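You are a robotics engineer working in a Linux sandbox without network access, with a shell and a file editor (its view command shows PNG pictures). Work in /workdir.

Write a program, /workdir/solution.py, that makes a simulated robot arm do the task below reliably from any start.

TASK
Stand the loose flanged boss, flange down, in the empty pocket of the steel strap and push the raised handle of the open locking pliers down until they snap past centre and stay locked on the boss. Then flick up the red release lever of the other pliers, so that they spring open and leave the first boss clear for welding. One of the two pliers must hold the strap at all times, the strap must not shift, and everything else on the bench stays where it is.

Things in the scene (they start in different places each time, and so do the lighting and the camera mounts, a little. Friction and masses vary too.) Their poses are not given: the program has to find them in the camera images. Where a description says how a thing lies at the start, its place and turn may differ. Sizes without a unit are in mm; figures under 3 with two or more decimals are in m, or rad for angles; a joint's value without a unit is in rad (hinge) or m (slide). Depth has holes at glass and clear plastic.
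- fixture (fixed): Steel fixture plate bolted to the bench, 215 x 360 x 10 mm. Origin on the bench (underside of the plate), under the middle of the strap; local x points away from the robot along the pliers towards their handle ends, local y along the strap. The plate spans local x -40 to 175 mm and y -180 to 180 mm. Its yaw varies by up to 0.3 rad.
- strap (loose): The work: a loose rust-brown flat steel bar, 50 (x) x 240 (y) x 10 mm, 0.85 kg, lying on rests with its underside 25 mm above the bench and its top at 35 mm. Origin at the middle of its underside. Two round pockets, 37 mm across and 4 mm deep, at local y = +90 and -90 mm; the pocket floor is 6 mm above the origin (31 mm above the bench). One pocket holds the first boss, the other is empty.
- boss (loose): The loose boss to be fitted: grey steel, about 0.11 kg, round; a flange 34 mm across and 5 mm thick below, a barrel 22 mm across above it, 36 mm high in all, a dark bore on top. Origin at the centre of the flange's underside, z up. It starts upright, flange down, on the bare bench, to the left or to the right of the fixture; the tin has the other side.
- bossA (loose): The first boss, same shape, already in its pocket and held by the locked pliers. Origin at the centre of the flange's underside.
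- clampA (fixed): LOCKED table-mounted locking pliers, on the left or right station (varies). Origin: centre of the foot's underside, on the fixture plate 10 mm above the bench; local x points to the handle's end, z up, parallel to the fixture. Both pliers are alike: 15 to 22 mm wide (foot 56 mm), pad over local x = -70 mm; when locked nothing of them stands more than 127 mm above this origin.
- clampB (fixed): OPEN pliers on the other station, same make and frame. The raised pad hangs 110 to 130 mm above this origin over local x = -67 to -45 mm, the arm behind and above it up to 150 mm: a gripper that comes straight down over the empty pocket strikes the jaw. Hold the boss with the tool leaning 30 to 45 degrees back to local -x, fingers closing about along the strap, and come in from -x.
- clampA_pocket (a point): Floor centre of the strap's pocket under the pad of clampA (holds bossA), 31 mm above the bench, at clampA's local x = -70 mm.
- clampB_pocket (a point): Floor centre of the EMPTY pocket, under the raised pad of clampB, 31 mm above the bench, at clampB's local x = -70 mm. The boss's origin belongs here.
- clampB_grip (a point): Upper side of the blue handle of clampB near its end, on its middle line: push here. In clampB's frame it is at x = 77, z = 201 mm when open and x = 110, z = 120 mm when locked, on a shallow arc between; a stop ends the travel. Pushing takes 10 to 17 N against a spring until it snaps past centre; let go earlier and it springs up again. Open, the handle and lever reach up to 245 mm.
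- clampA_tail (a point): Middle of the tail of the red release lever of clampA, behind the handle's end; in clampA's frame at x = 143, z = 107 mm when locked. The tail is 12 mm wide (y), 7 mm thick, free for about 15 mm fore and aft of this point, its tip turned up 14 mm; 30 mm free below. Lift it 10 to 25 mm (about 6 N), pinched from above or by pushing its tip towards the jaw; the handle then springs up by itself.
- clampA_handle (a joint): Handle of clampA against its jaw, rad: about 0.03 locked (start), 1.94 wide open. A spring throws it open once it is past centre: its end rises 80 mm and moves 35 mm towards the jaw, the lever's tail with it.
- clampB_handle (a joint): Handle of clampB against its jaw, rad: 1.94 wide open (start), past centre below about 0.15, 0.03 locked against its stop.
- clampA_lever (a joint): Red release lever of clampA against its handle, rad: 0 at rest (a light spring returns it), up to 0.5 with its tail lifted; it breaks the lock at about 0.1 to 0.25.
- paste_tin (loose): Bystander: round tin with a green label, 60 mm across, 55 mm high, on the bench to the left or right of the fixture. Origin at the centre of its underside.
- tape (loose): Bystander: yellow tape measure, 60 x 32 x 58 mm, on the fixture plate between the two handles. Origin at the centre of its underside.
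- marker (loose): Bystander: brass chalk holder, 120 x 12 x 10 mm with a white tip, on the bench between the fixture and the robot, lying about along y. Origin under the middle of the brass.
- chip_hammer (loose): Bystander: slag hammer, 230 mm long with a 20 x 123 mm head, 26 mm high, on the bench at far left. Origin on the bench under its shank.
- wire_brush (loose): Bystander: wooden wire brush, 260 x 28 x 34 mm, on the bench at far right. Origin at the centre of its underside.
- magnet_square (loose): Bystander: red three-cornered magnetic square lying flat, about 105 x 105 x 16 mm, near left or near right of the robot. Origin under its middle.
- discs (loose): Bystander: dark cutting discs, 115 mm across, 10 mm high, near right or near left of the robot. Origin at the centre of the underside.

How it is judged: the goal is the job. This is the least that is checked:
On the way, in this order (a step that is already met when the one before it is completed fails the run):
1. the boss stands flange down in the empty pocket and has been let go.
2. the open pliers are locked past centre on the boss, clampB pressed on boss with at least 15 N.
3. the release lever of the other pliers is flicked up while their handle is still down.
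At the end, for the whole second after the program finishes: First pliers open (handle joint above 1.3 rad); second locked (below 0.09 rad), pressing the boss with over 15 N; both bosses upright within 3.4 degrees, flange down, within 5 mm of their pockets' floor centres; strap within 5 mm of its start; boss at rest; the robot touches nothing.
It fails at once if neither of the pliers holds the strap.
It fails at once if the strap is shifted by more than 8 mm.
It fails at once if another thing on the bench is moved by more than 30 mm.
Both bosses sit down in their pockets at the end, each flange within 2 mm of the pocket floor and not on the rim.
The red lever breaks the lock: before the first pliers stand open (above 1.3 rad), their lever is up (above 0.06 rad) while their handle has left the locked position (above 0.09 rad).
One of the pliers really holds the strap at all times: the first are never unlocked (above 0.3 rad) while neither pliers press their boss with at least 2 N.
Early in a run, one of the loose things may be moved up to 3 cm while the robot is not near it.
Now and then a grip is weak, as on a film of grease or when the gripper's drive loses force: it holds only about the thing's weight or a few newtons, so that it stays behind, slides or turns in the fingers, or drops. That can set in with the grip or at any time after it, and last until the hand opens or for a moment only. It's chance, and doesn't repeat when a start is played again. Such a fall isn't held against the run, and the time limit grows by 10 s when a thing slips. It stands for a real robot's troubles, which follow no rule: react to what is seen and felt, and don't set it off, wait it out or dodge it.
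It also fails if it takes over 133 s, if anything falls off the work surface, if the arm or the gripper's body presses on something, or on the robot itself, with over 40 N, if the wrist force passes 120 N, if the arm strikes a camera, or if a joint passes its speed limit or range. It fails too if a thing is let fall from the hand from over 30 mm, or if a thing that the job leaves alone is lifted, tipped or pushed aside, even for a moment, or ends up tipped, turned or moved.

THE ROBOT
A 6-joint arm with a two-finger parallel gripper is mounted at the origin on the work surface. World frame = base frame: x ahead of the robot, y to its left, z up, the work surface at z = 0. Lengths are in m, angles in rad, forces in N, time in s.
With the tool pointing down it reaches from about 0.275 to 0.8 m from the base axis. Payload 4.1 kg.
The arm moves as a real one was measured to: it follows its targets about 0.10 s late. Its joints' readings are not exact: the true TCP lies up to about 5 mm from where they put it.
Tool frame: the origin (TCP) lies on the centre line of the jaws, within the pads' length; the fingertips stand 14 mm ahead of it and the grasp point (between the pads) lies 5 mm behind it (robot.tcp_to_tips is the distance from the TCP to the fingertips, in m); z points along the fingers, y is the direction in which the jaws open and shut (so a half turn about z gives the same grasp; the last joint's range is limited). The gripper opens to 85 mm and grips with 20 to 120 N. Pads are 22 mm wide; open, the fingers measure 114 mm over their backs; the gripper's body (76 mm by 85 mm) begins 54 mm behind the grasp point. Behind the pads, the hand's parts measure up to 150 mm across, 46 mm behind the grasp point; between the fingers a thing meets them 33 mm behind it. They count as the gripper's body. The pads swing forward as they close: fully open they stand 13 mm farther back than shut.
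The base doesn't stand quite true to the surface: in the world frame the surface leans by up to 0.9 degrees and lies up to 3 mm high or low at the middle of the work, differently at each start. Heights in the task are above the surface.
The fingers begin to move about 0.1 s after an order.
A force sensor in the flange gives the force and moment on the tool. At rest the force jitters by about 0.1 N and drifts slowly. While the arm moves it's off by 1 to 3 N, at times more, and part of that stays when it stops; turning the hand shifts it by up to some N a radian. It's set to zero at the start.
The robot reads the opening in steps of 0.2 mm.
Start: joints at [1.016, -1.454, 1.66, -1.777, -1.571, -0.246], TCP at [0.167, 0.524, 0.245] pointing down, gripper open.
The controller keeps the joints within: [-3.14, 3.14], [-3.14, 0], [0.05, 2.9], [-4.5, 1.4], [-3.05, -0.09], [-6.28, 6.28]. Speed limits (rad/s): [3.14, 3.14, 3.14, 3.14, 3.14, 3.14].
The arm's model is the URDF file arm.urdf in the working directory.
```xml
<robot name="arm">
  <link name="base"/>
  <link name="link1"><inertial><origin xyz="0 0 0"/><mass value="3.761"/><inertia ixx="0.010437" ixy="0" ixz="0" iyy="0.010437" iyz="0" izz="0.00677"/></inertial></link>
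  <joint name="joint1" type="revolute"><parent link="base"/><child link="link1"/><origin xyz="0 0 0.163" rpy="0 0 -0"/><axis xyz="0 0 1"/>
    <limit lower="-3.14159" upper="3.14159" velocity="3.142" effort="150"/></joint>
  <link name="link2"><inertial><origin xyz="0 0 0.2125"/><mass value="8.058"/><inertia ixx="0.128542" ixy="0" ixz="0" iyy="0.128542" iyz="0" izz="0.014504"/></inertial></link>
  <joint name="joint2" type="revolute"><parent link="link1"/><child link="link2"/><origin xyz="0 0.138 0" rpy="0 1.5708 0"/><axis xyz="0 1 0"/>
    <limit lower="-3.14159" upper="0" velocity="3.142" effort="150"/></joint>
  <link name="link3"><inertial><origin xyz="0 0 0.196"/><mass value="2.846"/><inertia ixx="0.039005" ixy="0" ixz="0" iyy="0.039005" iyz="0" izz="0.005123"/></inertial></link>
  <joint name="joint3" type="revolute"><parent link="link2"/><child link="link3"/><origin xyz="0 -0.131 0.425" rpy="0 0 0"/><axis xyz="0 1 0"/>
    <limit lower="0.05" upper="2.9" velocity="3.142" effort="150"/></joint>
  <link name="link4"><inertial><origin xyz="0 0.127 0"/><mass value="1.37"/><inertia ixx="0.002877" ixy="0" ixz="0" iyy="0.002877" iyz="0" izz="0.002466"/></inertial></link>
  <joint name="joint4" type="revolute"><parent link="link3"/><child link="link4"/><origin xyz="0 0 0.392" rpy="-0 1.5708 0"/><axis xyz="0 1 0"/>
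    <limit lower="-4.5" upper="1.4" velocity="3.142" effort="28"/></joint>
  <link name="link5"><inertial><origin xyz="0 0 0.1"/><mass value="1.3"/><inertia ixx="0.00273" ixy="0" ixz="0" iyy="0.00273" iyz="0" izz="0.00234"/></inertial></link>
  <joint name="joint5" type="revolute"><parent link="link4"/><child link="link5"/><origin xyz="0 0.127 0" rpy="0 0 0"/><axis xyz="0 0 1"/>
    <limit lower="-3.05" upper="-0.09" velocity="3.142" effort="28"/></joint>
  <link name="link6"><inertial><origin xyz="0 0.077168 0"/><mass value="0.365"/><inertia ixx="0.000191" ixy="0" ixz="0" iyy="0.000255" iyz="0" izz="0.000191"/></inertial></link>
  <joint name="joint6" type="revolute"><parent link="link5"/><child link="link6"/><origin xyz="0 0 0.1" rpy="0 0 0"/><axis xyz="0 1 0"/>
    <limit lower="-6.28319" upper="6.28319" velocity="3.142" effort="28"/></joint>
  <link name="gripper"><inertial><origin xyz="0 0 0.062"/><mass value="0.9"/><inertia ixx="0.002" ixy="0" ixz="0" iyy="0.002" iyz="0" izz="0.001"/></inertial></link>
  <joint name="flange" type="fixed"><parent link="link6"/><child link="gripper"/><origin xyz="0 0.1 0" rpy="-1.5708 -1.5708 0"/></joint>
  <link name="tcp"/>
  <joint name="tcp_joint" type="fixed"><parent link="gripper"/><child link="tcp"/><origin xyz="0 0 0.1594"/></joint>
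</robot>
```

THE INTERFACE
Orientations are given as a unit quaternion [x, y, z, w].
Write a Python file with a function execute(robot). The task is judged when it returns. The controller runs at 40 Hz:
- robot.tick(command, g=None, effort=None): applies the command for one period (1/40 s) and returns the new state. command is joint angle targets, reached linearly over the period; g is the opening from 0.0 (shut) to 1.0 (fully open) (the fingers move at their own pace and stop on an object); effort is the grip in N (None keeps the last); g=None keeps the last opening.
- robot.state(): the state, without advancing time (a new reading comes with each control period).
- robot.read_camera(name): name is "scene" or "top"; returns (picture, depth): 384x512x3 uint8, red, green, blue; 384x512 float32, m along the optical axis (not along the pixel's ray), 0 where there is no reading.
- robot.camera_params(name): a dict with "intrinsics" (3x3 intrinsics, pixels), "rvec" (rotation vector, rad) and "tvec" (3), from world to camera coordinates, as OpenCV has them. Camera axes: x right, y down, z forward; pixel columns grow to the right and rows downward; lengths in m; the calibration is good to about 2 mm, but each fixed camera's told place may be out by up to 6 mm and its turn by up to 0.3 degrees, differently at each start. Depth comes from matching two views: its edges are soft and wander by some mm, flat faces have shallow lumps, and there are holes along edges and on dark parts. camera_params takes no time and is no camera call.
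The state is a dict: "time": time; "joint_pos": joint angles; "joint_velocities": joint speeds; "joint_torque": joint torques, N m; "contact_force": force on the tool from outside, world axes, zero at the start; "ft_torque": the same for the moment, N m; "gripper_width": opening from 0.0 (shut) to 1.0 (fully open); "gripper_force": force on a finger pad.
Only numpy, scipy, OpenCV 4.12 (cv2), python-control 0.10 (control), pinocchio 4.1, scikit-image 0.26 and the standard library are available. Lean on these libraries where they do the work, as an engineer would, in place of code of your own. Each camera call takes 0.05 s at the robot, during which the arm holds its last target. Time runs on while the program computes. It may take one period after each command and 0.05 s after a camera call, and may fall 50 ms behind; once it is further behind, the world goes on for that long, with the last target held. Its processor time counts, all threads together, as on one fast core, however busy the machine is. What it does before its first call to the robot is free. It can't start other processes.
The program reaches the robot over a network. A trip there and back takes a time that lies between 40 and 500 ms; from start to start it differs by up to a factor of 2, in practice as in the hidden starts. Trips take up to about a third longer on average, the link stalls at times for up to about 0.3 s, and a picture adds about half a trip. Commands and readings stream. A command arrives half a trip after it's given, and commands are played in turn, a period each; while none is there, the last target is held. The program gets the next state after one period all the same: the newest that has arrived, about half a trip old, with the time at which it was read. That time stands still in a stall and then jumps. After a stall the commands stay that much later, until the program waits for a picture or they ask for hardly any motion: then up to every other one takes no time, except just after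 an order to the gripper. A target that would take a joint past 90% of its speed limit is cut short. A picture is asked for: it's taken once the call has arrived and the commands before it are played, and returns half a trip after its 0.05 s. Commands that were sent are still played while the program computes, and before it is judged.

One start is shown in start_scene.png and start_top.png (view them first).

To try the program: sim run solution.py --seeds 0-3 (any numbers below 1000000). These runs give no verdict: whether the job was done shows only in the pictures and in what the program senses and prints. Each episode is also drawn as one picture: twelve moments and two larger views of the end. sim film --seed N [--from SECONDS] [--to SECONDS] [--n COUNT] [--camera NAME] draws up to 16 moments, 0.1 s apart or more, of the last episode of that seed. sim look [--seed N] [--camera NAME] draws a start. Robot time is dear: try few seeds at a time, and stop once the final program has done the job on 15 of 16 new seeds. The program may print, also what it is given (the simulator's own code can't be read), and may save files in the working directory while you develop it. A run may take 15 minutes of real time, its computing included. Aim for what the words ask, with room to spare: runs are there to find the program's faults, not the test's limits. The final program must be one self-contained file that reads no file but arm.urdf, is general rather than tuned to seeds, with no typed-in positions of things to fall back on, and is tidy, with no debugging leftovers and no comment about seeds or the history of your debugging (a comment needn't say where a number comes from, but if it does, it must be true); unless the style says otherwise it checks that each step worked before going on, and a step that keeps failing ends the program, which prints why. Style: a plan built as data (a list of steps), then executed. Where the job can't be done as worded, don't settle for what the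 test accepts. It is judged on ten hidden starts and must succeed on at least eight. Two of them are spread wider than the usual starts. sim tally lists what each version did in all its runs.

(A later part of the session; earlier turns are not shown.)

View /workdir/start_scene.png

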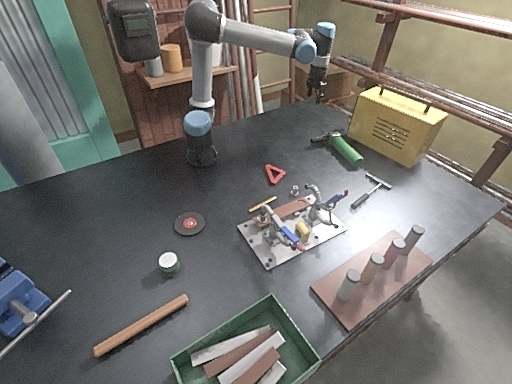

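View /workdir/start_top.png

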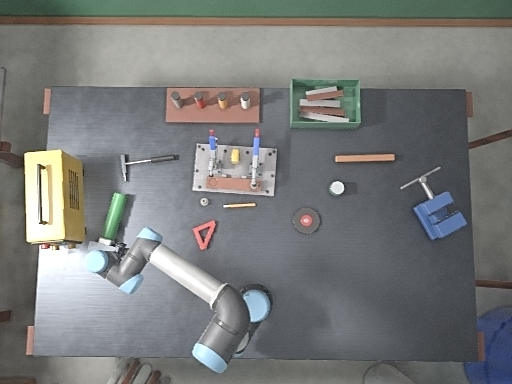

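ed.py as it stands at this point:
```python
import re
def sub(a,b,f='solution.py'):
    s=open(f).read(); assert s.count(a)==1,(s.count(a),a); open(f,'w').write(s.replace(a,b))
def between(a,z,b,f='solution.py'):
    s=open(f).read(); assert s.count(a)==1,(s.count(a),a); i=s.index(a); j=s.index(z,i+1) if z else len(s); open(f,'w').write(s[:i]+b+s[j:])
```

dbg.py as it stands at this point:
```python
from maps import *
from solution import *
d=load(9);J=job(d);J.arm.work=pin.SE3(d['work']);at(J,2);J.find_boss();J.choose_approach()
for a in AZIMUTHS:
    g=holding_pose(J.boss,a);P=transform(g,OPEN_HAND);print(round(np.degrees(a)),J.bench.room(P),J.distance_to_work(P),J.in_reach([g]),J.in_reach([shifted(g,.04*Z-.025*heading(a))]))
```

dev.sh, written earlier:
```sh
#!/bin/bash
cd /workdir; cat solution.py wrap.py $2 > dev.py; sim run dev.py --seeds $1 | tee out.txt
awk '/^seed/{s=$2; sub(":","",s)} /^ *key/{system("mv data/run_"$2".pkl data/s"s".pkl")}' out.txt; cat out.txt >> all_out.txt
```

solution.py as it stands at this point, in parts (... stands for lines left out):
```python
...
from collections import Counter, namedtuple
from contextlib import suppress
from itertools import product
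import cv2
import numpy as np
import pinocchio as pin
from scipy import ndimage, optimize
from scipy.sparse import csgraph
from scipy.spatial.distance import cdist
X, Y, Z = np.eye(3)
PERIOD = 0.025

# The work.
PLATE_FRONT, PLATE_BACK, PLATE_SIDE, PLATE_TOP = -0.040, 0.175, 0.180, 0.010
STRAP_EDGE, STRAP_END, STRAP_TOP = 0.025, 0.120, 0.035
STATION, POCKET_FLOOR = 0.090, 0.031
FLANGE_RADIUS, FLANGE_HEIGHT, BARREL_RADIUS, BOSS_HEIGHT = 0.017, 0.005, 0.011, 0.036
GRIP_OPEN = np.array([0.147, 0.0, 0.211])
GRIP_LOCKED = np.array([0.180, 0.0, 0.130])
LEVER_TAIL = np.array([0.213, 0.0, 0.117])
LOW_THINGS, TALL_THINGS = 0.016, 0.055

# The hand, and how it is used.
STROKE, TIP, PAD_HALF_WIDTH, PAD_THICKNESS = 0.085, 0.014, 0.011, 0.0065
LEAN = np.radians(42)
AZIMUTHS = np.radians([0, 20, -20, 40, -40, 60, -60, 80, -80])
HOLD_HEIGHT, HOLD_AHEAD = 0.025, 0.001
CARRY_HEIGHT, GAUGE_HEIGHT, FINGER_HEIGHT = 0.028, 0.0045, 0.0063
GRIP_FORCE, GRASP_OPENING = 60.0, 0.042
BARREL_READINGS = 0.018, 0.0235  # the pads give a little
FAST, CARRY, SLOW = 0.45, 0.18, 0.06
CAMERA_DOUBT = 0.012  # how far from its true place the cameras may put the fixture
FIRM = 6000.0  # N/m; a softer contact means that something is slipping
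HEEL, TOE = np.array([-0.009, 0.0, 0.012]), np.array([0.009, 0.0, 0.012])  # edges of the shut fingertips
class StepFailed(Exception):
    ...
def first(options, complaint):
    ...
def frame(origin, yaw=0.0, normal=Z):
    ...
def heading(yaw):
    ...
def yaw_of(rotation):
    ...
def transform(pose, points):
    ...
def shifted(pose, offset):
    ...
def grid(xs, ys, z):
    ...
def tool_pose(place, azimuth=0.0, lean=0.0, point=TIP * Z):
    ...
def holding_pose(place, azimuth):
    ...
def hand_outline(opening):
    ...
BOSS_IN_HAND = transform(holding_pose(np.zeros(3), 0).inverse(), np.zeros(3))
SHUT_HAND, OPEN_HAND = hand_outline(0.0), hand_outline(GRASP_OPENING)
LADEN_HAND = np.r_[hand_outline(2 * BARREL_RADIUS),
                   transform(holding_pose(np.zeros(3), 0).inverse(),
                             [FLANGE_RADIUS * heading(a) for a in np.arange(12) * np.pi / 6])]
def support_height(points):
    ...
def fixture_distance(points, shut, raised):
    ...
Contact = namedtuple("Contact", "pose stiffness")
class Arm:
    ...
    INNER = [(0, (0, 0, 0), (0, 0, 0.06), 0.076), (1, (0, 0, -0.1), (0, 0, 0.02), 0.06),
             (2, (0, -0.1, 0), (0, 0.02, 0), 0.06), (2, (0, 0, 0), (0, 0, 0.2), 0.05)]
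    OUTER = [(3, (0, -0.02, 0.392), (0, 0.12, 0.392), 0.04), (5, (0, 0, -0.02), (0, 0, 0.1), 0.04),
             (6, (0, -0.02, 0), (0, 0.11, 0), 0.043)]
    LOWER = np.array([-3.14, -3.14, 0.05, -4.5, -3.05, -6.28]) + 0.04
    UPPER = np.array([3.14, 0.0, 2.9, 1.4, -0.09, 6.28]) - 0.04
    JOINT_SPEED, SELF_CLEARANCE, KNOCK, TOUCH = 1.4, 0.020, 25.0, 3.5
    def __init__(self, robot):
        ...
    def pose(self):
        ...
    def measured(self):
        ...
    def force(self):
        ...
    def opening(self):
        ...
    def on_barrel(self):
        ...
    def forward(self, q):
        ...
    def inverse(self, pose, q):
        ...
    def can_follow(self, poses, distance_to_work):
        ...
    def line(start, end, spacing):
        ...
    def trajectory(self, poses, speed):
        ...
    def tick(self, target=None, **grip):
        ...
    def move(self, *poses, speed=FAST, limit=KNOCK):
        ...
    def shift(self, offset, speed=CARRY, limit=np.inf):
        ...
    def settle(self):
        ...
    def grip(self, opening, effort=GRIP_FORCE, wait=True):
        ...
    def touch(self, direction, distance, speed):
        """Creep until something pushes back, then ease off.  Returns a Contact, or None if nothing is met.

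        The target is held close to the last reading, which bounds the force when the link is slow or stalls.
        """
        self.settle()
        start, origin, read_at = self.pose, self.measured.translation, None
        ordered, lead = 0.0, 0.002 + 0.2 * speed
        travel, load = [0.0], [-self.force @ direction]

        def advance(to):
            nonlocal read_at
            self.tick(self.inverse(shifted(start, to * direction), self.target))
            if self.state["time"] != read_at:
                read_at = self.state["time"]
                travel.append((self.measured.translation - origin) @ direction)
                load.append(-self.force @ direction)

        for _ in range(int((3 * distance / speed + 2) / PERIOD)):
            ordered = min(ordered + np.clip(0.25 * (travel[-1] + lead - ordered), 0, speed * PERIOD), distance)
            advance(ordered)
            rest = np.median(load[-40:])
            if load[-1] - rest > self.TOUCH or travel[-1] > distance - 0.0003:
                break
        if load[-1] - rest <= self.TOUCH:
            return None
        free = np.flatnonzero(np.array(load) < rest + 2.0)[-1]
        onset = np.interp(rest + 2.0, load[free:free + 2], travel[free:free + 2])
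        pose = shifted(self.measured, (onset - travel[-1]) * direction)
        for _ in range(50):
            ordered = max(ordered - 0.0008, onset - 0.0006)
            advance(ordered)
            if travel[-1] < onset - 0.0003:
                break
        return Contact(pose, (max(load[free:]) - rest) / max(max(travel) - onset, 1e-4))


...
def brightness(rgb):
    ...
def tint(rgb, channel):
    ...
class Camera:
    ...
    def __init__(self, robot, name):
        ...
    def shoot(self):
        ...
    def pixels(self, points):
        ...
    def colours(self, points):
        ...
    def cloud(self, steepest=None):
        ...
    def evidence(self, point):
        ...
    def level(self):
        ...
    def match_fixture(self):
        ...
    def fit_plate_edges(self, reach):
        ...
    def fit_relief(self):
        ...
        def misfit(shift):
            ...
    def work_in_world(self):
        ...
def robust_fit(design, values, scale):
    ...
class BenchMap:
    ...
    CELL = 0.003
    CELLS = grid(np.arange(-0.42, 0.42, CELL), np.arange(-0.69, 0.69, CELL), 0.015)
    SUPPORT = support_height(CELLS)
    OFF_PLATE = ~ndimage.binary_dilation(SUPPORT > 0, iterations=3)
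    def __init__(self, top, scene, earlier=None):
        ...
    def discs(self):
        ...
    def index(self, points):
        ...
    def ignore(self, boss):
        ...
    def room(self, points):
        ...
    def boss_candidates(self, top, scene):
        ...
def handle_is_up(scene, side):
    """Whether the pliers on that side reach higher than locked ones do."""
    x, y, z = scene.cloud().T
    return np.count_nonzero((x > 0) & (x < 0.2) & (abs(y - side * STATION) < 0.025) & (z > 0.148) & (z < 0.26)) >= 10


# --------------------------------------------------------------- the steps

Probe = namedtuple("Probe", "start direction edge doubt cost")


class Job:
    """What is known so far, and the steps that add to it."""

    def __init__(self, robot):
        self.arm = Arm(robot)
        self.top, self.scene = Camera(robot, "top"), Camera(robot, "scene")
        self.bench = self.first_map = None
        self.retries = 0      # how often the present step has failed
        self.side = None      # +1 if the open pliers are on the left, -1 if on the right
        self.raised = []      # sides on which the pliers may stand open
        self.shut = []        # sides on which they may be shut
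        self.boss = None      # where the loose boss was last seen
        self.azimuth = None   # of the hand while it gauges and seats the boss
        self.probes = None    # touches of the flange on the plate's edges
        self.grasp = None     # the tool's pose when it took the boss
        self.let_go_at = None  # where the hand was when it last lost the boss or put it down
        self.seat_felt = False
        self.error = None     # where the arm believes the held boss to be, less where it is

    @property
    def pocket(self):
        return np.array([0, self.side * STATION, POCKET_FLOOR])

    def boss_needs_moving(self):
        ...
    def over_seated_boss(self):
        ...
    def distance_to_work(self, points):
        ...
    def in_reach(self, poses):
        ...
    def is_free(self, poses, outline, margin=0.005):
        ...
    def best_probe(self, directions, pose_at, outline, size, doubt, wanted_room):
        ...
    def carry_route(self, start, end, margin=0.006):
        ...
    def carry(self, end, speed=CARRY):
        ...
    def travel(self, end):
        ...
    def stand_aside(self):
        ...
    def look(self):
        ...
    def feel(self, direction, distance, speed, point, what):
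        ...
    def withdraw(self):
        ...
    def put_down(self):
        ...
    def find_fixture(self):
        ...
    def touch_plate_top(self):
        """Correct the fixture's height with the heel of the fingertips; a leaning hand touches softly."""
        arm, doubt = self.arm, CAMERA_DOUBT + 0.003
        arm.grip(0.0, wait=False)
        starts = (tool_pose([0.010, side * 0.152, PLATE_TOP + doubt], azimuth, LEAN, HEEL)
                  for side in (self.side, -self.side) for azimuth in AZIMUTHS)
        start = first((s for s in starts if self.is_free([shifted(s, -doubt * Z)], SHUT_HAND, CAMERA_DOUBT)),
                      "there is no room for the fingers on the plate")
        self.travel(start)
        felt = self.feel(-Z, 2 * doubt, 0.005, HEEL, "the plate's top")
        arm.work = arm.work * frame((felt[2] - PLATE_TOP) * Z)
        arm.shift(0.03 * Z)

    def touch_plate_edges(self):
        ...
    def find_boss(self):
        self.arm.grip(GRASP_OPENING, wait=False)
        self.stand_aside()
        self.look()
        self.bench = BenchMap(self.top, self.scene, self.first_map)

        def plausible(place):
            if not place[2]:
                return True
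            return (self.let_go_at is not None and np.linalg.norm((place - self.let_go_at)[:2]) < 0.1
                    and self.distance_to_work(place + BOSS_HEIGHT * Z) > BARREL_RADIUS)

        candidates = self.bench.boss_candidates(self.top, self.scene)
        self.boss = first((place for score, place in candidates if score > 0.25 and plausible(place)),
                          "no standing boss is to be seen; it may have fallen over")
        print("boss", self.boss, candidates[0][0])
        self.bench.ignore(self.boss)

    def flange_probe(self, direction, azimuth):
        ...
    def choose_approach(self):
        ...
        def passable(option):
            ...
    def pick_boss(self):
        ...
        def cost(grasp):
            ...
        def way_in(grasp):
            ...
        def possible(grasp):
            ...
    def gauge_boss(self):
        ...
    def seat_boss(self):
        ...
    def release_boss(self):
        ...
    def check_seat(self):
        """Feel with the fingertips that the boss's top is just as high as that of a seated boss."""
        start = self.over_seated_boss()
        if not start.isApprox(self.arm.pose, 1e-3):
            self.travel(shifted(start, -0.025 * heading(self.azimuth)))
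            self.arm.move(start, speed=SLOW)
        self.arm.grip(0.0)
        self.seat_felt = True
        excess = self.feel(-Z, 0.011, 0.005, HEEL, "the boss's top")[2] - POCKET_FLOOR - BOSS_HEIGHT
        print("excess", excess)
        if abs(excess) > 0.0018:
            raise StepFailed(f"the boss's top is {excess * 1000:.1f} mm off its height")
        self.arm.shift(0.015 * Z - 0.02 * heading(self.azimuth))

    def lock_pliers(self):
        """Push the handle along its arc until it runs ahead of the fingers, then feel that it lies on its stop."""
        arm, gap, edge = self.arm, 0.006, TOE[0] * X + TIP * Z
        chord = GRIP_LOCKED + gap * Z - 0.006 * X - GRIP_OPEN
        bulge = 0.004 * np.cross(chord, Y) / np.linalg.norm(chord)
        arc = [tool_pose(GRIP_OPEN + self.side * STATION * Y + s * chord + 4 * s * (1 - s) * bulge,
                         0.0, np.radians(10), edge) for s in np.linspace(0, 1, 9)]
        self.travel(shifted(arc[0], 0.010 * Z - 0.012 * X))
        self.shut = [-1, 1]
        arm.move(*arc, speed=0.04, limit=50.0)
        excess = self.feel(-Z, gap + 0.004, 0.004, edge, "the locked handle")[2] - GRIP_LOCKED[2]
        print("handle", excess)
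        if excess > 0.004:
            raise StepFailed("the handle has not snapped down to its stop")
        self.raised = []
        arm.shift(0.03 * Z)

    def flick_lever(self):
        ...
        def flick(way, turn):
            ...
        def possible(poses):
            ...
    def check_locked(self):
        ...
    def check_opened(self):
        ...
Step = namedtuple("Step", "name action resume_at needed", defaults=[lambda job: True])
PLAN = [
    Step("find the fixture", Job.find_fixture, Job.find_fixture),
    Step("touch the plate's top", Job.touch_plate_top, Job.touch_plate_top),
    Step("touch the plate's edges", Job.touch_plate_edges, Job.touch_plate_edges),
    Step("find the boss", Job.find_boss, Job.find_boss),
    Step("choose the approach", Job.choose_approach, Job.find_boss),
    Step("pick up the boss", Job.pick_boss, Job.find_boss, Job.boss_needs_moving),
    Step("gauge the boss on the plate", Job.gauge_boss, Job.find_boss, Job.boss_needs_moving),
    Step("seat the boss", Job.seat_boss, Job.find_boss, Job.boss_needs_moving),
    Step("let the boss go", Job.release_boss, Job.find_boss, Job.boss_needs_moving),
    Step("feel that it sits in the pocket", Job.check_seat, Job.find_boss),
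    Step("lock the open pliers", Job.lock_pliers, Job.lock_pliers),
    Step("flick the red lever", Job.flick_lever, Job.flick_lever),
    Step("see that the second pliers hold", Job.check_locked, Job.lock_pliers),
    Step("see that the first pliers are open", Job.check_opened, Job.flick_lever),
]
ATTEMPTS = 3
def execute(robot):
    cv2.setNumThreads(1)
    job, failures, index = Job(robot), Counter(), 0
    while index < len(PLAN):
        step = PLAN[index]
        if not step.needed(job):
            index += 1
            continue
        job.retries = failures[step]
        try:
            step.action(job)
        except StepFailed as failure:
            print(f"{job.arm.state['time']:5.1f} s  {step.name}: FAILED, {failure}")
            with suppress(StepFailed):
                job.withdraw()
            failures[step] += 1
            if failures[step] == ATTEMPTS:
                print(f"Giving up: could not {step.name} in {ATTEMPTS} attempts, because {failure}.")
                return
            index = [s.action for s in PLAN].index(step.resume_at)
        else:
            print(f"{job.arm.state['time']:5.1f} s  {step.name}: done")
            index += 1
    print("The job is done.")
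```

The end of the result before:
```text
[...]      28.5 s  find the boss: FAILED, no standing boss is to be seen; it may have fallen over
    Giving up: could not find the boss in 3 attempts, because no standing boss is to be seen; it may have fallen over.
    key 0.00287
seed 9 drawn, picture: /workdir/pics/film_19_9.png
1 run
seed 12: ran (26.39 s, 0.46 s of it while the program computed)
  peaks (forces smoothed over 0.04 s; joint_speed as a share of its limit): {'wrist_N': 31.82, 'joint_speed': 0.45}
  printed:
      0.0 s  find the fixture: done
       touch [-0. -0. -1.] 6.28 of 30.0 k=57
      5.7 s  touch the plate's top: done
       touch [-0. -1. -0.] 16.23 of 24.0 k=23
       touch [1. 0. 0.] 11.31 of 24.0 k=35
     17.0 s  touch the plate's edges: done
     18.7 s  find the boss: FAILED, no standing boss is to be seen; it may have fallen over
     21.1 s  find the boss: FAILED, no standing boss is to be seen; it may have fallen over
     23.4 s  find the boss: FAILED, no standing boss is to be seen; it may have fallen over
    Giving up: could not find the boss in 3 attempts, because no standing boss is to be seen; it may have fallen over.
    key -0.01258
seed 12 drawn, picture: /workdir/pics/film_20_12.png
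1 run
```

```bash
cd /workdir; python - <<'E'
from ed import *
sub('if not place[2]:','if place[2] < PLATE_TOP / 2:')
sub('score > 0.25','score > 0.3')
E
sed -i 's/at(J,2)/at(J,1)/' dbg.py; python dbg.py | head -3 && ./dev.sh 9 i1.py &&  ./dev.sh 12 i2.py
```

```text
boss [-1.30497765e-01  4.48096084e-01  3.46944695e-17] 0.77937424
azimuth 20.0 [array([-0.00454545, -0.18      ,  0.        ]), array([-0.04  , -0.1395,  0.    ])]
0 0.12 0.28850974016762965 True True
seed 9: ran (120.37 s, 1.62 s of it while the program computed)
  peaks (forces smoothed over 0.04 s; joint_speed as a share of its limit): {'wrist_N': 78.15, 'joint_speed': 0.45}
  printed:
      0.0 s  find the fixture: done
       touch [-0. -0. -1.] 14.10 of 30.0 k=72
      9.3 s  touch the plate's top: done
       touch [0. 1. 0.] 7.30 of 24.0 k=26
       touch [1. 0. 0.] 11.59 of 24.0 k=40
     20.8 s  touch the plate's edges: done
    boss [-0.1305  0.4481  0.    ] 0.7795696
     22.3 s  find the boss: done
    azimuth 20.0 [array([-0.0045, -0.18  ,  0.    ]), array([-0.04  , -0.1395,  0.    ])]
     22.3 s  choose the approach: done
     32.5 s  pick up the boss: FAILED, the boss has slipped from the fingers
    boss [-0.1215  0.4496  0.    ] 0.7850345
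     35.0 s  find the boss: done
    azimuth 20.0 [array([-0.0045, -0.18  ,  0.    ]), array([-0.04  , -0.1395,  0.    ])]
     35.0 s  choose the approach: done
     44.5 s  pick up the boss: done
    INJECT at [-0.0734  0.0296  0.028 ]
     48.0 s  gauge the boss on the plate: FAILED, the boss has slipped from the fingers
    boss [-0.0589 -0.0287  0.    ] 1.052385
     50.7 s  find the boss: done
    azimuth 20.0 [array([-0.0045, -0.18  ,  0.    ]), array([-0.04  , -0.1395,  0.    ])]
     50.7 s  choose the approach: done
     60.3 s  pick up the boss: done
       touch [-0. -0. -1.] 12.99 of 18.0 k=45
       touch [0. 1. 0.] 5.05 of 9.7 k=21
       touch [-0. -0. -1.] 13.65 of 18.0 k=52
       touch [1. 0. 0.] 5.37 of 12.7 k=21
    error [-0.001   0.0002 -0.0011]
     78.6 s  gauge the boss on the plate: done
       touch [-0. -0. -1.] 13.02 of 20.0 k=29
    seat 0.0039819494761975036
       touch [-0. -0. -1.] 5.06 of 12.0 k=32
    seat 0.00391766614011288
       touch [-0. -0. -1.] 4.69 of 11.9 k=29
    seat 0.004225185984040182
       touch [-0. -0. -1.] 8.89 of 12.2 k=45
    seat 0.0003415447040026401
     94.0 s  seat the boss: done
     95.4 s  let the boss go: done
       touch [-0. -0. -1.] 7.09 of 11.0 k=36
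    excess -8.831267695357664e-05
     99.2 s  feel that it sits in the pocket: done
       touch [-0. -0. -1.] 5.31 of 10.0 k=16
    handle 0.0006925667068142516
    107.0 s  lock the open pliers: done
    114.2 s  flick the red lever: done
    117.5 s  see that the second pliers hold: done
    117.5 s  see that the first pliers are open: done
    The job is done.
    key 0.00287
seed 9 drawn, picture: /workdir/pics/film_21_9.png
1 run
seed 12: ran (73.78 s, 0.8 s of it while the program computed)
  peaks (forces smoothed over 0.04 s; joint_speed as a share of its limit): {'wrist_N': 31.82, 'joint_speed': 0.45}
  printed:
      0.0 s  find the fixture: done
       touch [-0. -0. -1.] 6.28 of 30.0 k=55
      5.8 s  touch the plate's top: done
       touch [-0. -1. -0.] 16.21 of 24.0 k=22
       touch [1. 0. 0.] 11.32 of 24.0 k=35
     17.0 s  touch the plate's edges: done
    boss [0.0011 0.4154 0.    ] 0.8715577
     18.7 s  find the boss: done
    azimuth -20.0 [array([-0.0045,  0.18  ,  0.    ]), array([-0.04  ,  0.1395,  0.    ])]
     18.7 s  choose the approach: done
     26.0 s  pick up the boss: done
       touch [-0. -0. -1.] 13.56 of 18.0 k=51
       touch [-0. -1. -0.] 5.57 of 11.6 k=21
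       touch [-0. -0. -1.] 13.86 of 18.0 k=53
       touch [1. 0. 0.] 8.72 of 18.0 k=23
    error [-0.0003  0.0003 -0.0014]
     41.4 s  gauge the boss on the plate: done
    INJECT at [-0.0061  0.095   0.0466]
     43.5 s  seat the boss: FAILED, the boss has slipped from the fingers
       touch [-0. -0. -1.] -0.16 of 14.6 k=50
    boss [-0.0009  0.0915  0.035 ] 0.7598586
     47.9 s  find the boss: done
    azimuth -20.0 [array([-0.0045,  0.18  ,  0.    ]), array([-0.04  ,  0.1395,  0.    ])]
     47.9 s  choose the approach: done
       touch [-0. -0. -1.] 7.23 of 11.0 k=36
    excess -0.00022468052824841517
     54.6 s  feel that it sits in the pocket: done
       touch [-0. -0. -1.] 7.54 of 10.0 k=17
    handle -0.0015322734977745445
     62.4 s  lock the open pliers: done
     69.5 s  flick the red lever: done
     71.5 s  see that the second pliers hold: done
     71.5 s  see that the first pliers are open: done
    The job is done.
    key -0.01258
seed 12 drawn, picture: /workdir/pics/film_22_12.png
1 run
```

```bash
cd /workdir; python - <<'E'
from ed import *
s=open('solution.py').read(); s=re.sub(r' *print\("(boss|azimuth|error|seat|excess|handle)".*\n','',s); open('solution.py','w').write(s)
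sub('0.0, 0.002 + 0.2 * speed','0.0, min(0.5 * speed, 0.002 + 0.2 * speed)')
sub('2 * doubt, 0.005, HEEL','2 * doubt, 0.004, HEEL')
sub('gap + 0.004, 0.004','gap + 0.005, 0.005')
sub('''0.02 * heading(self.azimuth))
''','''0.02 * heading(self.azimuth))
        return f"yes, within {abs(excess) * 1000:.1f} mm"
''')
sub('            step.action(job)','            outcome = step.action(job) or "done"')
sub('{step.name}: done','{step.name}: {outcome}')
between('        self.bench = self.first_map = None','    @property\n    def pocket','''        self.first_map = None   # the bench at the start
        self.bench = None       # the bench as last seen
        self.retries = 0        # how often the present step has failed
        self.side = None        # +1 if the empty pocket is on the left, -1 if on the right
        self.raised = []        # sides on which the pliers may stand open
        self.shut = []          # sides on which they may be shut
        self.boss = None        # where the loose boss was last seen
        self.azimuth = None     # of the hand while it gauges and seats the boss
        self.probes = None      # touches of the flange on the plate's edges
        self.grasp = None       # the tool's pose when it took the boss
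        self.error = None       # where the arm believes the held boss to be, less where it is
        self.let_go_at = None   # where the hand was when it last lost the boss or put it down
        self.seat_felt = False  # the fingertips have felt for the boss in the pocket

''')
sub('FLANGE_RADIUS, FLANGE_HEIGHT, BARREL_RADIUS, BOSS_HEIGHT = 0.017, 0.005,','FLANGE_RADIUS, BARREL_RADIUS, BOSS_HEIGHT = 0.017,')
E
sed -n '1,45p;/^# -* the steps/,$p' solution.py; awk 'length>120' solution.py; wc -l solution.py;  OMP_NUM_THREADS=1 python stress.py 160 | cut -c1-200 | tail
```

```text
"""Seat the loose boss, lock the open pliers on it, then release the other pliers.

The cameras place the fixture to about a centimetre, but the pocket leaves only
1.5 mm of play.  So the arm feels for the bolted plate, first with its fingertips
and then with the flange of the boss in its hand.  PLAN, at the end of the file,
lists the steps.  Positions are in the fixture's frame, in m, unless said otherwise.
"""
from collections import Counter, namedtuple
from contextlib import suppress
from itertools import product

import cv2
import numpy as np
import pinocchio as pin
from scipy import ndimage, optimize
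from scipy.sparse import csgraph
from scipy.spatial.distance import cdist

X, Y, Z = np.eye(3)
PERIOD = 0.025

# The work.
PLATE_FRONT, PLATE_BACK, PLATE_SIDE, PLATE_TOP = -0.040, 0.175, 0.180, 0.010
STRAP_EDGE, STRAP_END, STRAP_TOP = 0.025, 0.120, 0.035
STATION, POCKET_FLOOR = 0.090, 0.031
FLANGE_RADIUS, BARREL_RADIUS, BOSS_HEIGHT = 0.017, 0.011, 0.036
GRIP_OPEN = np.array([0.147, 0.0, 0.211])
GRIP_LOCKED = np.array([0.180, 0.0, 0.130])
LEVER_TAIL = np.array([0.213, 0.0, 0.117])
LOW_THINGS, TALL_THINGS = 0.016, 0.055

# The hand, and how it is used.
STROKE, TIP, PAD_HALF_WIDTH, PAD_THICKNESS = 0.085, 0.014, 0.011, 0.0065
LEAN = np.radians(42)
AZIMUTHS = np.radians([0, 20, -20, 40, -40, 60, -60, 80, -80])
HOLD_HEIGHT, HOLD_AHEAD = 0.025, 0.001
CARRY_HEIGHT, GAUGE_HEIGHT, FINGER_HEIGHT = 0.028, 0.0045, 0.0063
GRIP_FORCE, GRASP_OPENING = 60.0, 0.042
BARREL_READINGS = 0.018, 0.0235  # the pads give a little
FAST, CARRY, SLOW = 0.45, 0.18, 0.06
CAMERA_DOUBT = 0.012  # how far from its true place the cameras may put the fixture
FIRM = 6000.0  # N/m; a softer contact means that something is slipping
HEEL, TOE = np.array([-0.009, 0.0, 0.012]), np.array([0.009, 0.0, 0.012])  # edges of the shut fingertips


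# --------------------------------------------------------------- the steps

Probe = namedtuple("Probe", "start direction edge doubt cost")


class Job:
    """What is known so far, and the steps that add to it."""

    def __init__(self, robot):
        self.arm = Arm(robot)
        self.top, self.scene = Camera(robot, "top"), Camera(robot, "scene")
        self.first_map = None   # the bench at the start
        self.bench = None       # the bench as last seen
        self.retries = 0        # how often the present step has failed
        self.side = None        # +1 if the empty pocket is on the left, -1 if on the right
        self.raised = []        # sides on which the pliers may stand open
        self.shut = []          # sides on which they may be shut
        self.boss = None        # where the loose boss was last seen
        self.azimuth = None     # of the hand while it gauges and seats the boss
        self.probes = None      # touches of the flange on the plate's edges
        self.grasp = None       # the tool's pose when it took the boss
        self.error = None       # where the arm believes the held boss to be, less where it is
        self.let_go_at = None   # where the hand was when it last lost the boss or put it down
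        self.seat_felt = False  # the fingertips have felt for the boss in the pocket

    @property
    def pocket(self):
        return np.array([0, self.side * STATION, POCKET_FLOOR])

    def boss_needs_moving(self):
        """False if the boss has slipped into the pocket by itself, and its seat is still to be felt."""
        return self.seat_felt or np.linalg.norm((self.boss - self.pocket)[:2]) > 0.003

    def over_seated_boss(self):
        return tool_pose(self.pocket + (BOSS_HEIGHT + 0.007) * Z, self.azimuth, LEAN, HEEL)

    # Finding ways and places with room for the hand.

    def distance_to_work(self, points):
        return fixture_distance(points, self.shut, self.raised).min()

    def in_reach(self, poses):
        return self.arm.can_follow(poses, self.distance_to_work)

    def is_free(self, poses, outline, margin=0.005):
        points = np.concatenate([transform(pose, outline) for pose in poses])
        return self.bench.room(points) > margin and self.distance_to_work(points) > margin and self.in_reach(poses)

    def best_probe(self, directions, pose_at, outline, size, doubt, wanted_room):
        """The touch on an edge of the plate, in one of the directions, that has room and is near the pocket."""
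        edges = [(np.array([PLATE_FRONT, y, 0]), X) for y in np.linspace(-0.155, 0.155, 21)]
        edges += [(np.array([x, side * PLATE_SIDE, 0]), -side * Y)
                  for side in (-1, 1) for x in np.linspace(PLATE_FRONT + 0.02, PLATE_BACK - 0.025, 12)]
        edges = [(edge, direction) for edge, direction in edges if max(np.dot(directions, direction)) > 0.5]
        probes = []
        for edge, direction in edges:
            start = pose_at(edge - (size + doubt) * direction)
            room = self.bench.room(transform(start, outline))
            cost = np.linalg.norm(edge - self.pocket) + 15 * max(wanted_room - room, 0)
            if room > 0.005:
                probes.append(Probe(start, direction, edge, doubt, cost))
        for probe in sorted(probes, key=lambda probe: probe.cost):
            touching = transform(shifted(probe.start, doubt * probe.direction), outline)
            if self.distance_to_work(touching) > 0.008 \
                    and self.is_free([shifted(probe.start, 0.02 * Z), probe.start], outline):
                return probe
        return None

    def carry_route(self, start, end, margin=0.006):
        """The shortest low way for the held boss around the fixture, as poses; None if there is none."""
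        ends = [transform(pose, BOSS_IN_HAND) for pose in (start, end)]
        height = max(ends[0][2], ends[1][2], CARRY_HEIGHT)
        start, end = [shifted(pose, (height - place[2]) * Z) for pose, place in zip((start, end), ends)]
        if not (self.is_free([start], LADEN_HAND, 0.002) and self.is_free([end], LADEN_HAND, 0.002)):
            return None
        vias = [holding_pose(np.array([-0.060 - 0.040 * np.sin(azimuth) ** 4, y, height]), azimuth)
                for azimuth in AZIMUTHS for y in (-0.25, -0.16, 0.16, 0.25)]
        vias += [holding_pose(np.array([x, np.copysign(width, y), height]), azimuth)
                 for pose, (x, y, _) in zip((start, end), ends)
                 for width in (0.16, 0.25) for azimuth in (0.0, yaw_of(pose.rotation))]
        nodes = [start, end] + [pose for pose in vias if self.is_free([pose], LADEN_HAND, margin)]
        places = [(*pose.translation[:2], 0.15 * yaw_of(pose.rotation)) for pose in nodes]
        costs, free = cdist(places, places) + 0.03, set()
        while True:
            _, towards_end = csgraph.dijkstra(costs, indices=1, return_predecessors=True)
            if towards_end[0] < 0:
                return self.carry_route(start, end, 0.002) if margin > 0.002 else None
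            route = [0]
            while route[-1] != 1:
                route.append(towards_end[route[-1]])
            for a, b in sorted(set(zip(route, route[1:])) - free, key=min):
                if not self.is_free(self.arm.line(nodes[a], nodes[b], 0.02)[1:-1] or [nodes[a]], LADEN_HAND, margin):
                    costs[a, b] = costs[b, a] = np.inf
                    break
                free.add((a, b))
            else:
                return [nodes[i] for i in route]

    def carry(self, end, speed=CARRY):
        route = self.carry_route(self.arm.pose, end)
        if route is None:
            raise StepFailed("there is no free way for the boss")
        for pose, pace in [(route[0], CARRY), *product(route[1:], [speed]), (end, SLOW)]:
            if not pose.isApprox(self.arm.pose, 1e-4):
                self.arm.move(pose, speed=pace)

    def travel(self, end):
        """Take the empty hand to a pose, over whatever is in the way and if need be around the arm's base."""
        start = self.arm.pose
        for detour, height in product((0.0, 0.12), np.arange(0.06, 0.40, 0.02)):
            a, b = [shifted(pose, max(height - pose.translation[2], 0) * Z) for pose in (start, end)]
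            middle = pin.SE3(pin.SE3.Interpolate(a, b, 0.5).rotation, (a.translation + b.translation) / 2 + detour * X)
            if self.is_free(self.arm.line(a, middle, 0.025) + self.arm.line(middle, b, 0.025), OPEN_HAND, 0.025):
                self.arm.move(a, middle, b, end)
                return
        raise StepFailed("there is no free way for the hand")

    def stand_aside(self):
        """Take the arm out of both cameras' view of the work, to the side that it is on."""
        side = np.sign((self.arm.work * self.arm.pose).translation[1])
        bearing = 0.2 + 1.1 * side  # the forearm lies to the right of the hand
        self.travel(self.arm.work.actInv(tool_pose(0.44 * heading(bearing) + 0.16 * Z, side * 0.5)))
        self.arm.settle()

    def look(self):
        self.top.shoot()
        self.scene.shoot()

    def feel(self, direction, distance, speed, point, what):
        """Touch something that does not give way; returns where `point` of the tool then is."""
        contact = self.arm.touch(direction, distance, speed)
        if contact is None:
            raise StepFailed(f"{what} was not felt where it should be")
        if self.arm.laden and contact.stiffness < FIRM:
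            raise StepFailed(f"the boss gave way in the fingers on touching {what}")
        return transform(contact.pose, point)

    def withdraw(self):
        """After a failed step: stand the boss down if it is still in the hand, and draw the hand back."""
        arm = self.arm
        arm.laden = False
        arm.settle()
        if arm.closing and self.grasp is not None and arm.opening > 0.008:
            with suppress(StepFailed):
                self.put_down()
            arm.grip(GRASP_OPENING)
        if self.grasp is not None and arm.pose.translation[2] < 0.12:
            self.let_go_at = arm.pose.translation
        arm.shift(0.03 * Z - 0.01 * arm.pose.rotation @ Z)

    def put_down(self):
        """Lower the boss at the nearest place that is known to be flat and free.

        At the pocket it only goes straight down: a boss that has slid in the fingers would drag the strap along.
        """
        arm, here = self.arm, self.arm.pose.translation
        if np.linalg.norm((here - self.pocket)[:2]) > 0.02:
            spot = min([self.grasp] + [probe.start for probe in self.probes],
                       key=lambda pose: np.linalg.norm(pose.translation - here))
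            offset = (spot.translation - here) * [1, 1, 0]
            if np.linalg.norm(offset) < 0.02:
                arm.shift(offset, SLOW)
            else:
                arm.shift(0.015 * Z, SLOW)
                self.carry(shifted(spot, 0.02 * Z), SLOW)
        boss = transform(arm.pose, BOSS_IN_HAND)
        arm.touch(-Z, max(boss[2] - support_height(boss), 0) + 0.003, 0.008)

    # The steps of the plan.

    def find_fixture(self):
        self.look()
        for camera in (self.top, self.scene):
            camera.view = camera.told
            camera.level()
        self.top.match_fixture()
        self.top.fit_plate_edges(0.014)
        if self.top.fit_plate_edges(0.006) < 0.55:
            raise StepFailed("the plate's outline is not to be seen")
        above = self.top.work_in_world()
        self.scene.view = self.scene.view * frame(above.translation * [1, 1, 0], yaw_of(above.rotation))
        self.scene.fit_relief()
        self.arm.work = pin.SE3.Interpolate(above, self.scene.work_in_world(), 0.6)
        raised = [side for side in (-1, 1) if handle_is_up(self.scene, side)]
        if len(raised) != 1:
            raise StepFailed(f"{len(raised)} pliers seem to be open")
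        self.side, self.raised, self.shut = raised[0], raised, [-raised[0]]
        self.bench = self.first_map = BenchMap(self.top, self.scene)

    def touch_plate_top(self):
        """Correct the fixture's height with the heel of the fingertips; a leaning hand touches softly."""
        arm, doubt = self.arm, CAMERA_DOUBT + 0.003
        arm.grip(0.0, wait=False)
        starts = (tool_pose([0.010, side * 0.152, PLATE_TOP + doubt], azimuth, LEAN, HEEL)
                  for side in (self.side, -self.side) for azimuth in AZIMUTHS)
        start = first((s for s in starts if self.is_free([shifted(s, -doubt * Z)], SHUT_HAND, CAMERA_DOUBT)),
                      "there is no room for the fingers on the plate")
        self.travel(start)
        felt = self.feel(-Z, 2 * doubt, 0.004, HEEL, "the plate's top")
        arm.work = arm.work * frame((felt[2] - PLATE_TOP) * Z)
        arm.shift(0.03 * Z)

    def touch_plate_edges(self):
        """Correct the fixture's place by touching the plate's side and front with the fingertips."""
        arm, doubt = self.arm, CAMERA_DOUBT * (1 + 0.5 * self.retries)
        for directions, size, speed in (([Y, -Y], PAD_THICKNESS, 0.009), ([X], PAD_HALF_WIDTH, 0.006)):
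            probe = self.best_probe(directions, lambda place: tool_pose(place + FINGER_HEIGHT * Z), SHUT_HAND,
                                    size, doubt, 0.035)
            if probe is None:
                raise StepFailed("there is no room for the fingers beside the plate")
            self.travel(shifted(probe.start, 0.015 * Z))
            arm.move(probe.start, speed=0.03, limit=12.0)
            felt = self.feel(probe.direction, 2 * doubt, speed, TIP * Z, "the plate's edge")
            arm.work = arm.work * frame(((felt - probe.edge) @ probe.direction + size) * probe.direction)
            arm.shift(0.03 * Z - 0.006 * probe.direction)

    def find_boss(self):
        self.arm.grip(GRASP_OPENING, wait=False)
        self.stand_aside()
        self.look()
        self.bench = BenchMap(self.top, self.scene, self.first_map)

        def plausible(place):
            if place[2] < PLATE_TOP / 2:
                return True
            return (self.let_go_at is not None and np.linalg.norm((place - self.let_go_at)[:2]) < 0.1
                    and self.distance_to_work(place + BOSS_HEIGHT * Z) > BARREL_RADIUS)

        candidates = self.bench.boss_candidates(self.top, self.scene)
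        self.boss = first((place for score, place in candidates if score > 0.3 and plausible(place)),
                          "no standing boss is to be seen; it may have fallen over")
        self.bench.ignore(self.boss)

    def flange_probe(self, direction, azimuth):
        # The fingers centre the boss between them; along them, the doubt grows with the way that it has come.
        doubt = 0.004 + abs(direction @ heading(azimuth)) * (0.002 + 0.008 * np.linalg.norm(self.boss))
        return self.best_probe([direction], lambda place: holding_pose(place + GAUGE_HEIGHT * Z, azimuth),
                               LADEN_HAND, FLANGE_RADIUS, doubt, 0.015)

    def choose_approach(self):
        """Choose the hand's azimuth at the pocket, and where the flange is to touch the plate."""
        options = []
        for azimuth in AZIMUTHS:
            front = self.flange_probe(X, azimuth)
            for side in (self.flange_probe(Y, azimuth), self.flange_probe(-Y, azimuth)):
                if front and side:
                    options.append((0.08 * abs(azimuth) + side.cost + front.cost, azimuth, [side, front]))

        def passable(option):
            _, azimuth, probes = option
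            stops = [probe.start for probe in probes] + [holding_pose(self.pocket + 0.012 * Z, azimuth)]
            drawn_back = shifted(stops[-1], 0.035 * Z - 0.025 * heading(azimuth))
            return self.in_reach([drawn_back]) and all(map(self.carry_route, stops, stops[1:]))

        _, self.azimuth, self.probes = first(filter(passable, sorted(options, key=lambda option: option[0])),
                                             "there is no room to bring the boss to the plate and the pocket")

    def pick_boss(self):
        arm, lift = self.arm, CARRY_HEIGHT * Z

        def cost(grasp):
            room = self.bench.room(transform(grasp, OPEN_HAND))
            return abs(yaw_of(grasp.rotation) - self.azimuth) + 150 * max(0.012 - room, 0)

        def way_in(grasp):
            return [shifted(grasp, 0.04 * Z - 0.025 * heading(yaw_of(grasp.rotation))), shifted(grasp, 0.03 * Z)]

        def possible(grasp):
            return (self.is_free([*way_in(grasp), grasp], OPEN_HAND, margin=0.002)
                    and self.carry_route(shifted(grasp, lift), self.probes[0].start))

        grasps = sorted((holding_pose(self.boss, azimuth) for azimuth in AZIMUTHS), key=cost)
        self.grasp = first(filter(possible, grasps), "there is no room for the hand around the boss")
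        behind, above = way_in(self.grasp)
        self.travel(behind)
        arm.move(above, speed=CARRY)
        if arm.touch(-Z, 0.03, 0.02):
            raise StepFailed("the fingers landed on something")
        arm.grip(0.0)
        if not arm.on_barrel:
            raise StepFailed(f"the fingers closed to {arm.opening * 1000:.0f} mm, not on the barrel")
        if arm.state["gripper_force"] < GRIP_FORCE / 3:
            raise StepFailed("the grip is weak")
        arm.laden = True
        arm.shift(lift, SLOW)
        arm.settle()

    def gauge_boss(self):
        """Touch the bench and two edges of the plate with the flange, to learn just where it is."""
        self.error = np.zeros(3)
        for probe in self.probes:
            self.carry(shifted(probe.start, 0.008 * Z))
            self.error[2] = self.feel(-Z, 0.018, 0.008, BOSS_IN_HAND, "the bench")[2]
            if self.error[2] > 0.007:
                raise StepFailed("the flange came down on something, or the boss has slid in the fingers")
            self.arm.move(shifted(probe.start, self.error[2] * Z), speed=SLOW)
            felt = self.feel(probe.direction, 2 * probe.doubt, 0.005, BOSS_IN_HAND, "the plate's edge")
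            self.error += ((felt - probe.edge) @ probe.direction + FLANGE_RADIUS) * probe.direction
            self.arm.shift(-0.003 * probe.direction, SLOW)

    def seat_boss(self):
        """Lower the boss into the pocket; if the flange lands on the rim, try the places around.

        A boss that stops higher than the rim has slid in the fingers; check_seat tells if it is in all the same.
        """
        arm, centre, depth = self.arm, self.pocket + self.error, STRAP_TOP - POCKET_FLOOR
        self.carry(holding_pose(centre + 0.017 * Z, self.azimuth), SLOW)
        around = [0.002 * heading(angle) for angle in np.radians([90, 270, 210, 30, 150, 330])]
        for next_offset in [*around, np.zeros(3)]:
            above = transform(arm.pose, BOSS_IN_HAND)[2] - centre[2]
            height = self.feel(-Z, above + 0.003, 0.007, BOSS_IN_HAND, "the pocket")[2] - centre[2]
            if abs(height - depth) > depth / 2:
                return
            arm.shift(0.005 * Z, SLOW)
            arm.move(holding_pose(centre + next_offset + (height + 0.005) * Z, self.azimuth), speed=SLOW)
        raise StepFailed("the flange does not go down into the pocket")

    def release_boss(self):
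        self.arm.grip(GRASP_OPENING)
        self.arm.move(self.over_seated_boss(), speed=SLOW)

    def check_seat(self):
        """Feel with the fingertips that the boss's top is just as high as that of a seated boss."""
        start = self.over_seated_boss()
        if not start.isApprox(self.arm.pose, 1e-3):
            self.travel(shifted(start, -0.025 * heading(self.azimuth)))
            self.arm.move(start, speed=SLOW)
        self.arm.grip(0.0)
        self.seat_felt = True
        excess = self.feel(-Z, 0.011, 0.005, HEEL, "the boss's top")[2] - POCKET_FLOOR - BOSS_HEIGHT
        if abs(excess) > 0.0018:
            raise StepFailed(f"the boss's top is {excess * 1000:.1f} mm off its height")
        self.arm.shift(0.015 * Z - 0.02 * heading(self.azimuth))
        return f"yes, within {abs(excess) * 1000:.1f} mm"

    def lock_pliers(self):
        """Push the handle along its arc until it runs ahead of the fingers, then feel that it lies on its stop."""
        arm, gap, edge = self.arm, 0.006, TOE[0] * X + TIP * Z
        chord = GRIP_LOCKED + gap * Z - 0.006 * X - GRIP_OPEN
        bulge = 0.004 * np.cross(chord, Y) / np.linalg.norm(chord)
        arc = [tool_pose(GRIP_OPEN + self.side * STATION * Y + s * chord + 4 * s * (1 - s) * bulge,
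                         0.0, np.radians(10), edge) for s in np.linspace(0, 1, 9)]
        self.travel(shifted(arc[0], 0.010 * Z - 0.012 * X))
        self.shut = [-1, 1]
        arm.move(*arc, speed=0.04, limit=50.0)
        excess = self.feel(-Z, gap + 0.005, 0.005, edge, "the locked handle")[2] - GRIP_LOCKED[2]
        if excess > 0.004:
            raise StepFailed("the handle has not snapped down to its stop")
        self.raised = []
        arm.shift(0.03 * Z)

    def flick_lever(self):
        """From the side, slip the upper edge of the fingertips under the red tail and lift until the handle flies."""
        arm = self.arm
        tail = LEVER_TAIL - self.side * STATION * Y

        def flick(way, turn):
            stations = [  # from the tail: x, y in the direction of approach, z; lean in degrees
                (0.002, -0.021, -0.017, 55), (0.002, 0.004, -0.017, 55), (-0.002, 0.004, 0.023, 55),
                (-0.015, 0.004, 0.063, 55), (0.002, -0.050, 0.063, 55), (0.0, -0.090, 0.110, 15)]
            return [tool_pose(tail + [x, way * y, z], way * np.radians(turn), np.radians(lean), TOE)
                    for x, y, z, lean in stations]

        def possible(poses):
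            hand = np.concatenate([transform(pose, SHUT_HAND) for pose in poses])
            return self.in_reach(poses) and cdist(hand, beyond).min(initial=1.0) > 0.02

        seen = self.scene.cloud(steepest=0.02)
        beyond = seen[(abs(seen[:, 0] - 0.29) < 0.04) & (abs(seen[:, 1]) < 0.45) & (seen[:, 2] > 0.06)]
        options = (flick(way, turn) for way in (-self.side, self.side) for turn in (90, 70, 55))
        beside, under, lifted, thrown, away, upright = first(filter(possible, options), "the red lever is out of reach")
        self.travel(beside)
        arm.settle()
        arm.move(under, speed=0.02, limit=12.0)
        self.raised = [-self.side]
        arm.move(lifted, thrown, speed=0.05)
        arm.move(away, upright, speed=CARRY)

    def check_locked(self):
        self.stand_aside()
        self.look()
        if handle_is_up(self.scene, self.side):
            self.raised = [-1, 1]
            raise StepFailed("the second pliers have sprung open again")

    def check_opened(self):
        if not handle_is_up(self.scene, -self.side):
            raise StepFailed("the first pliers have not sprung open")


# ---------------------------------------------------------------- the plan

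# After a failure the plan goes on at `resume_at`.  A step is left out while `needed` says no.
Step = namedtuple("Step", "name action resume_at needed", defaults=[lambda job: True])

PLAN = [
    Step("find the fixture", Job.find_fixture, Job.find_fixture),
    Step("touch the plate's top", Job.touch_plate_top, Job.touch_plate_top),
    Step("touch the plate's edges", Job.touch_plate_edges, Job.touch_plate_edges),
    Step("find the boss", Job.find_boss, Job.find_boss),
    Step("choose the approach", Job.choose_approach, Job.find_boss),
    Step("pick up the boss", Job.pick_boss, Job.find_boss, Job.boss_needs_moving),
    Step("gauge the boss on the plate", Job.gauge_boss, Job.find_boss, Job.boss_needs_moving),
    Step("seat the boss", Job.seat_boss, Job.find_boss, Job.boss_needs_moving),
    Step("let the boss go", Job.release_boss, Job.find_boss, Job.boss_needs_moving),
    Step("feel that it sits in the pocket", Job.check_seat, Job.find_boss),
    Step("lock the open pliers", Job.lock_pliers, Job.lock_pliers),
    Step("flick the red lever", Job.flick_lever, Job.flick_lever),
    Step("see that the second pliers hold", Job.check_locked, Job.lock_pliers),
    Step("see that the first pliers are open", Job.check_opened, Job.flick_lever),
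]
ATTEMPTS = 3


def execute(robot):
    cv2.setNumThreads(1)
    job, failures, index = Job(robot), Counter(), 0
    while index < len(PLAN):
        step = PLAN[index]
        if not step.needed(job):
            index += 1
            continue
        job.retries = failures[step]
        try:
            outcome = step.action(job) or "done"
        except StepFailed as failure:
            print(f"{job.arm.state['time']:5.1f} s  {step.name}: FAILED, {failure}")
            with suppress(StepFailed):
                job.withdraw()
            failures[step] += 1
            if failures[step] == ATTEMPTS:
                print(f"Giving up: could not {step.name} in {ATTEMPTS} attempts, because {failure}.")
                return
            index = [s.action for s in PLAN].index(step.resume_at)
        else:
            print(f"{job.arm.state['time']:5.1f} s  {step.name}: {outcome}")
            index += 1
    print("The job is done.")
    sections = [(TIP, 0.011, pad), (0.005, 0.011, pad + 0.005), (-0.012, 0.011, pad + 0.006), (-0.025, 0.015, pad + 0.018),
966 solution.py
25 FAIL gauge the boss on the plate: there is no free way for the boss W=[ 0.422 -0.17 ] yaw=-0.58 side=-1 boss=[-0.275  0.308] az=-60 self=((0.071), 'touch') fix=((0.0075), 'gauge') v=1.4 t=34 cpu=1.
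106 FAIL see that the second pliers hold: there is no free way for the hand W=[ 0.557 -0.156] yaw=-0.54 side=-1 boss=[-0.184  0.338] az=0 self=((0.094), 'gauge') fix=((0.0032), 'seat') v=1.4 t=56 cpu=
120  W=[ 0.536 -0.151] yaw=-0.45 side=-1 boss=[-0.086 -0.214] az=0 self=((-0.007), 'pick') fix=((0.0032), 'let') v=1.4 t=58 cpu=2.3
128  W=[ 0.504 -0.009] yaw=-0.07 side=1 boss=[-0.108 -0.281] az=0 self=((0.004), 'pick') fix=((0.0032), 'let') v=1.4 t=58 cpu=1.9
136 FAIL pick up the boss: there is no room for the hand around the boss W=[ 0.416 -0.146] yaw=-0.61 side=-1 boss=[ 0.245 -0.087] az=40 self=((0.041), 'touch') fix=((0.0174), 'touch') v=1.4 t=18 cpu=0
156 FAIL pick up the boss: there is no room for the hand around the boss W=[ 0.418 -0.168] yaw=-0.67 side=-1 boss=[ 0.232 -0.045] az=-40 self=((0.047), 'touch') fix=((0.0173), 'touch') v=1.4 t=18 cpu=
(array([ 0, 20, 40, 60, 80]), array([102,  35,  21,   1,   1])) [[0.095 0.061]
 [0.095 0.082]
 [0.104 0.16 ]]
```

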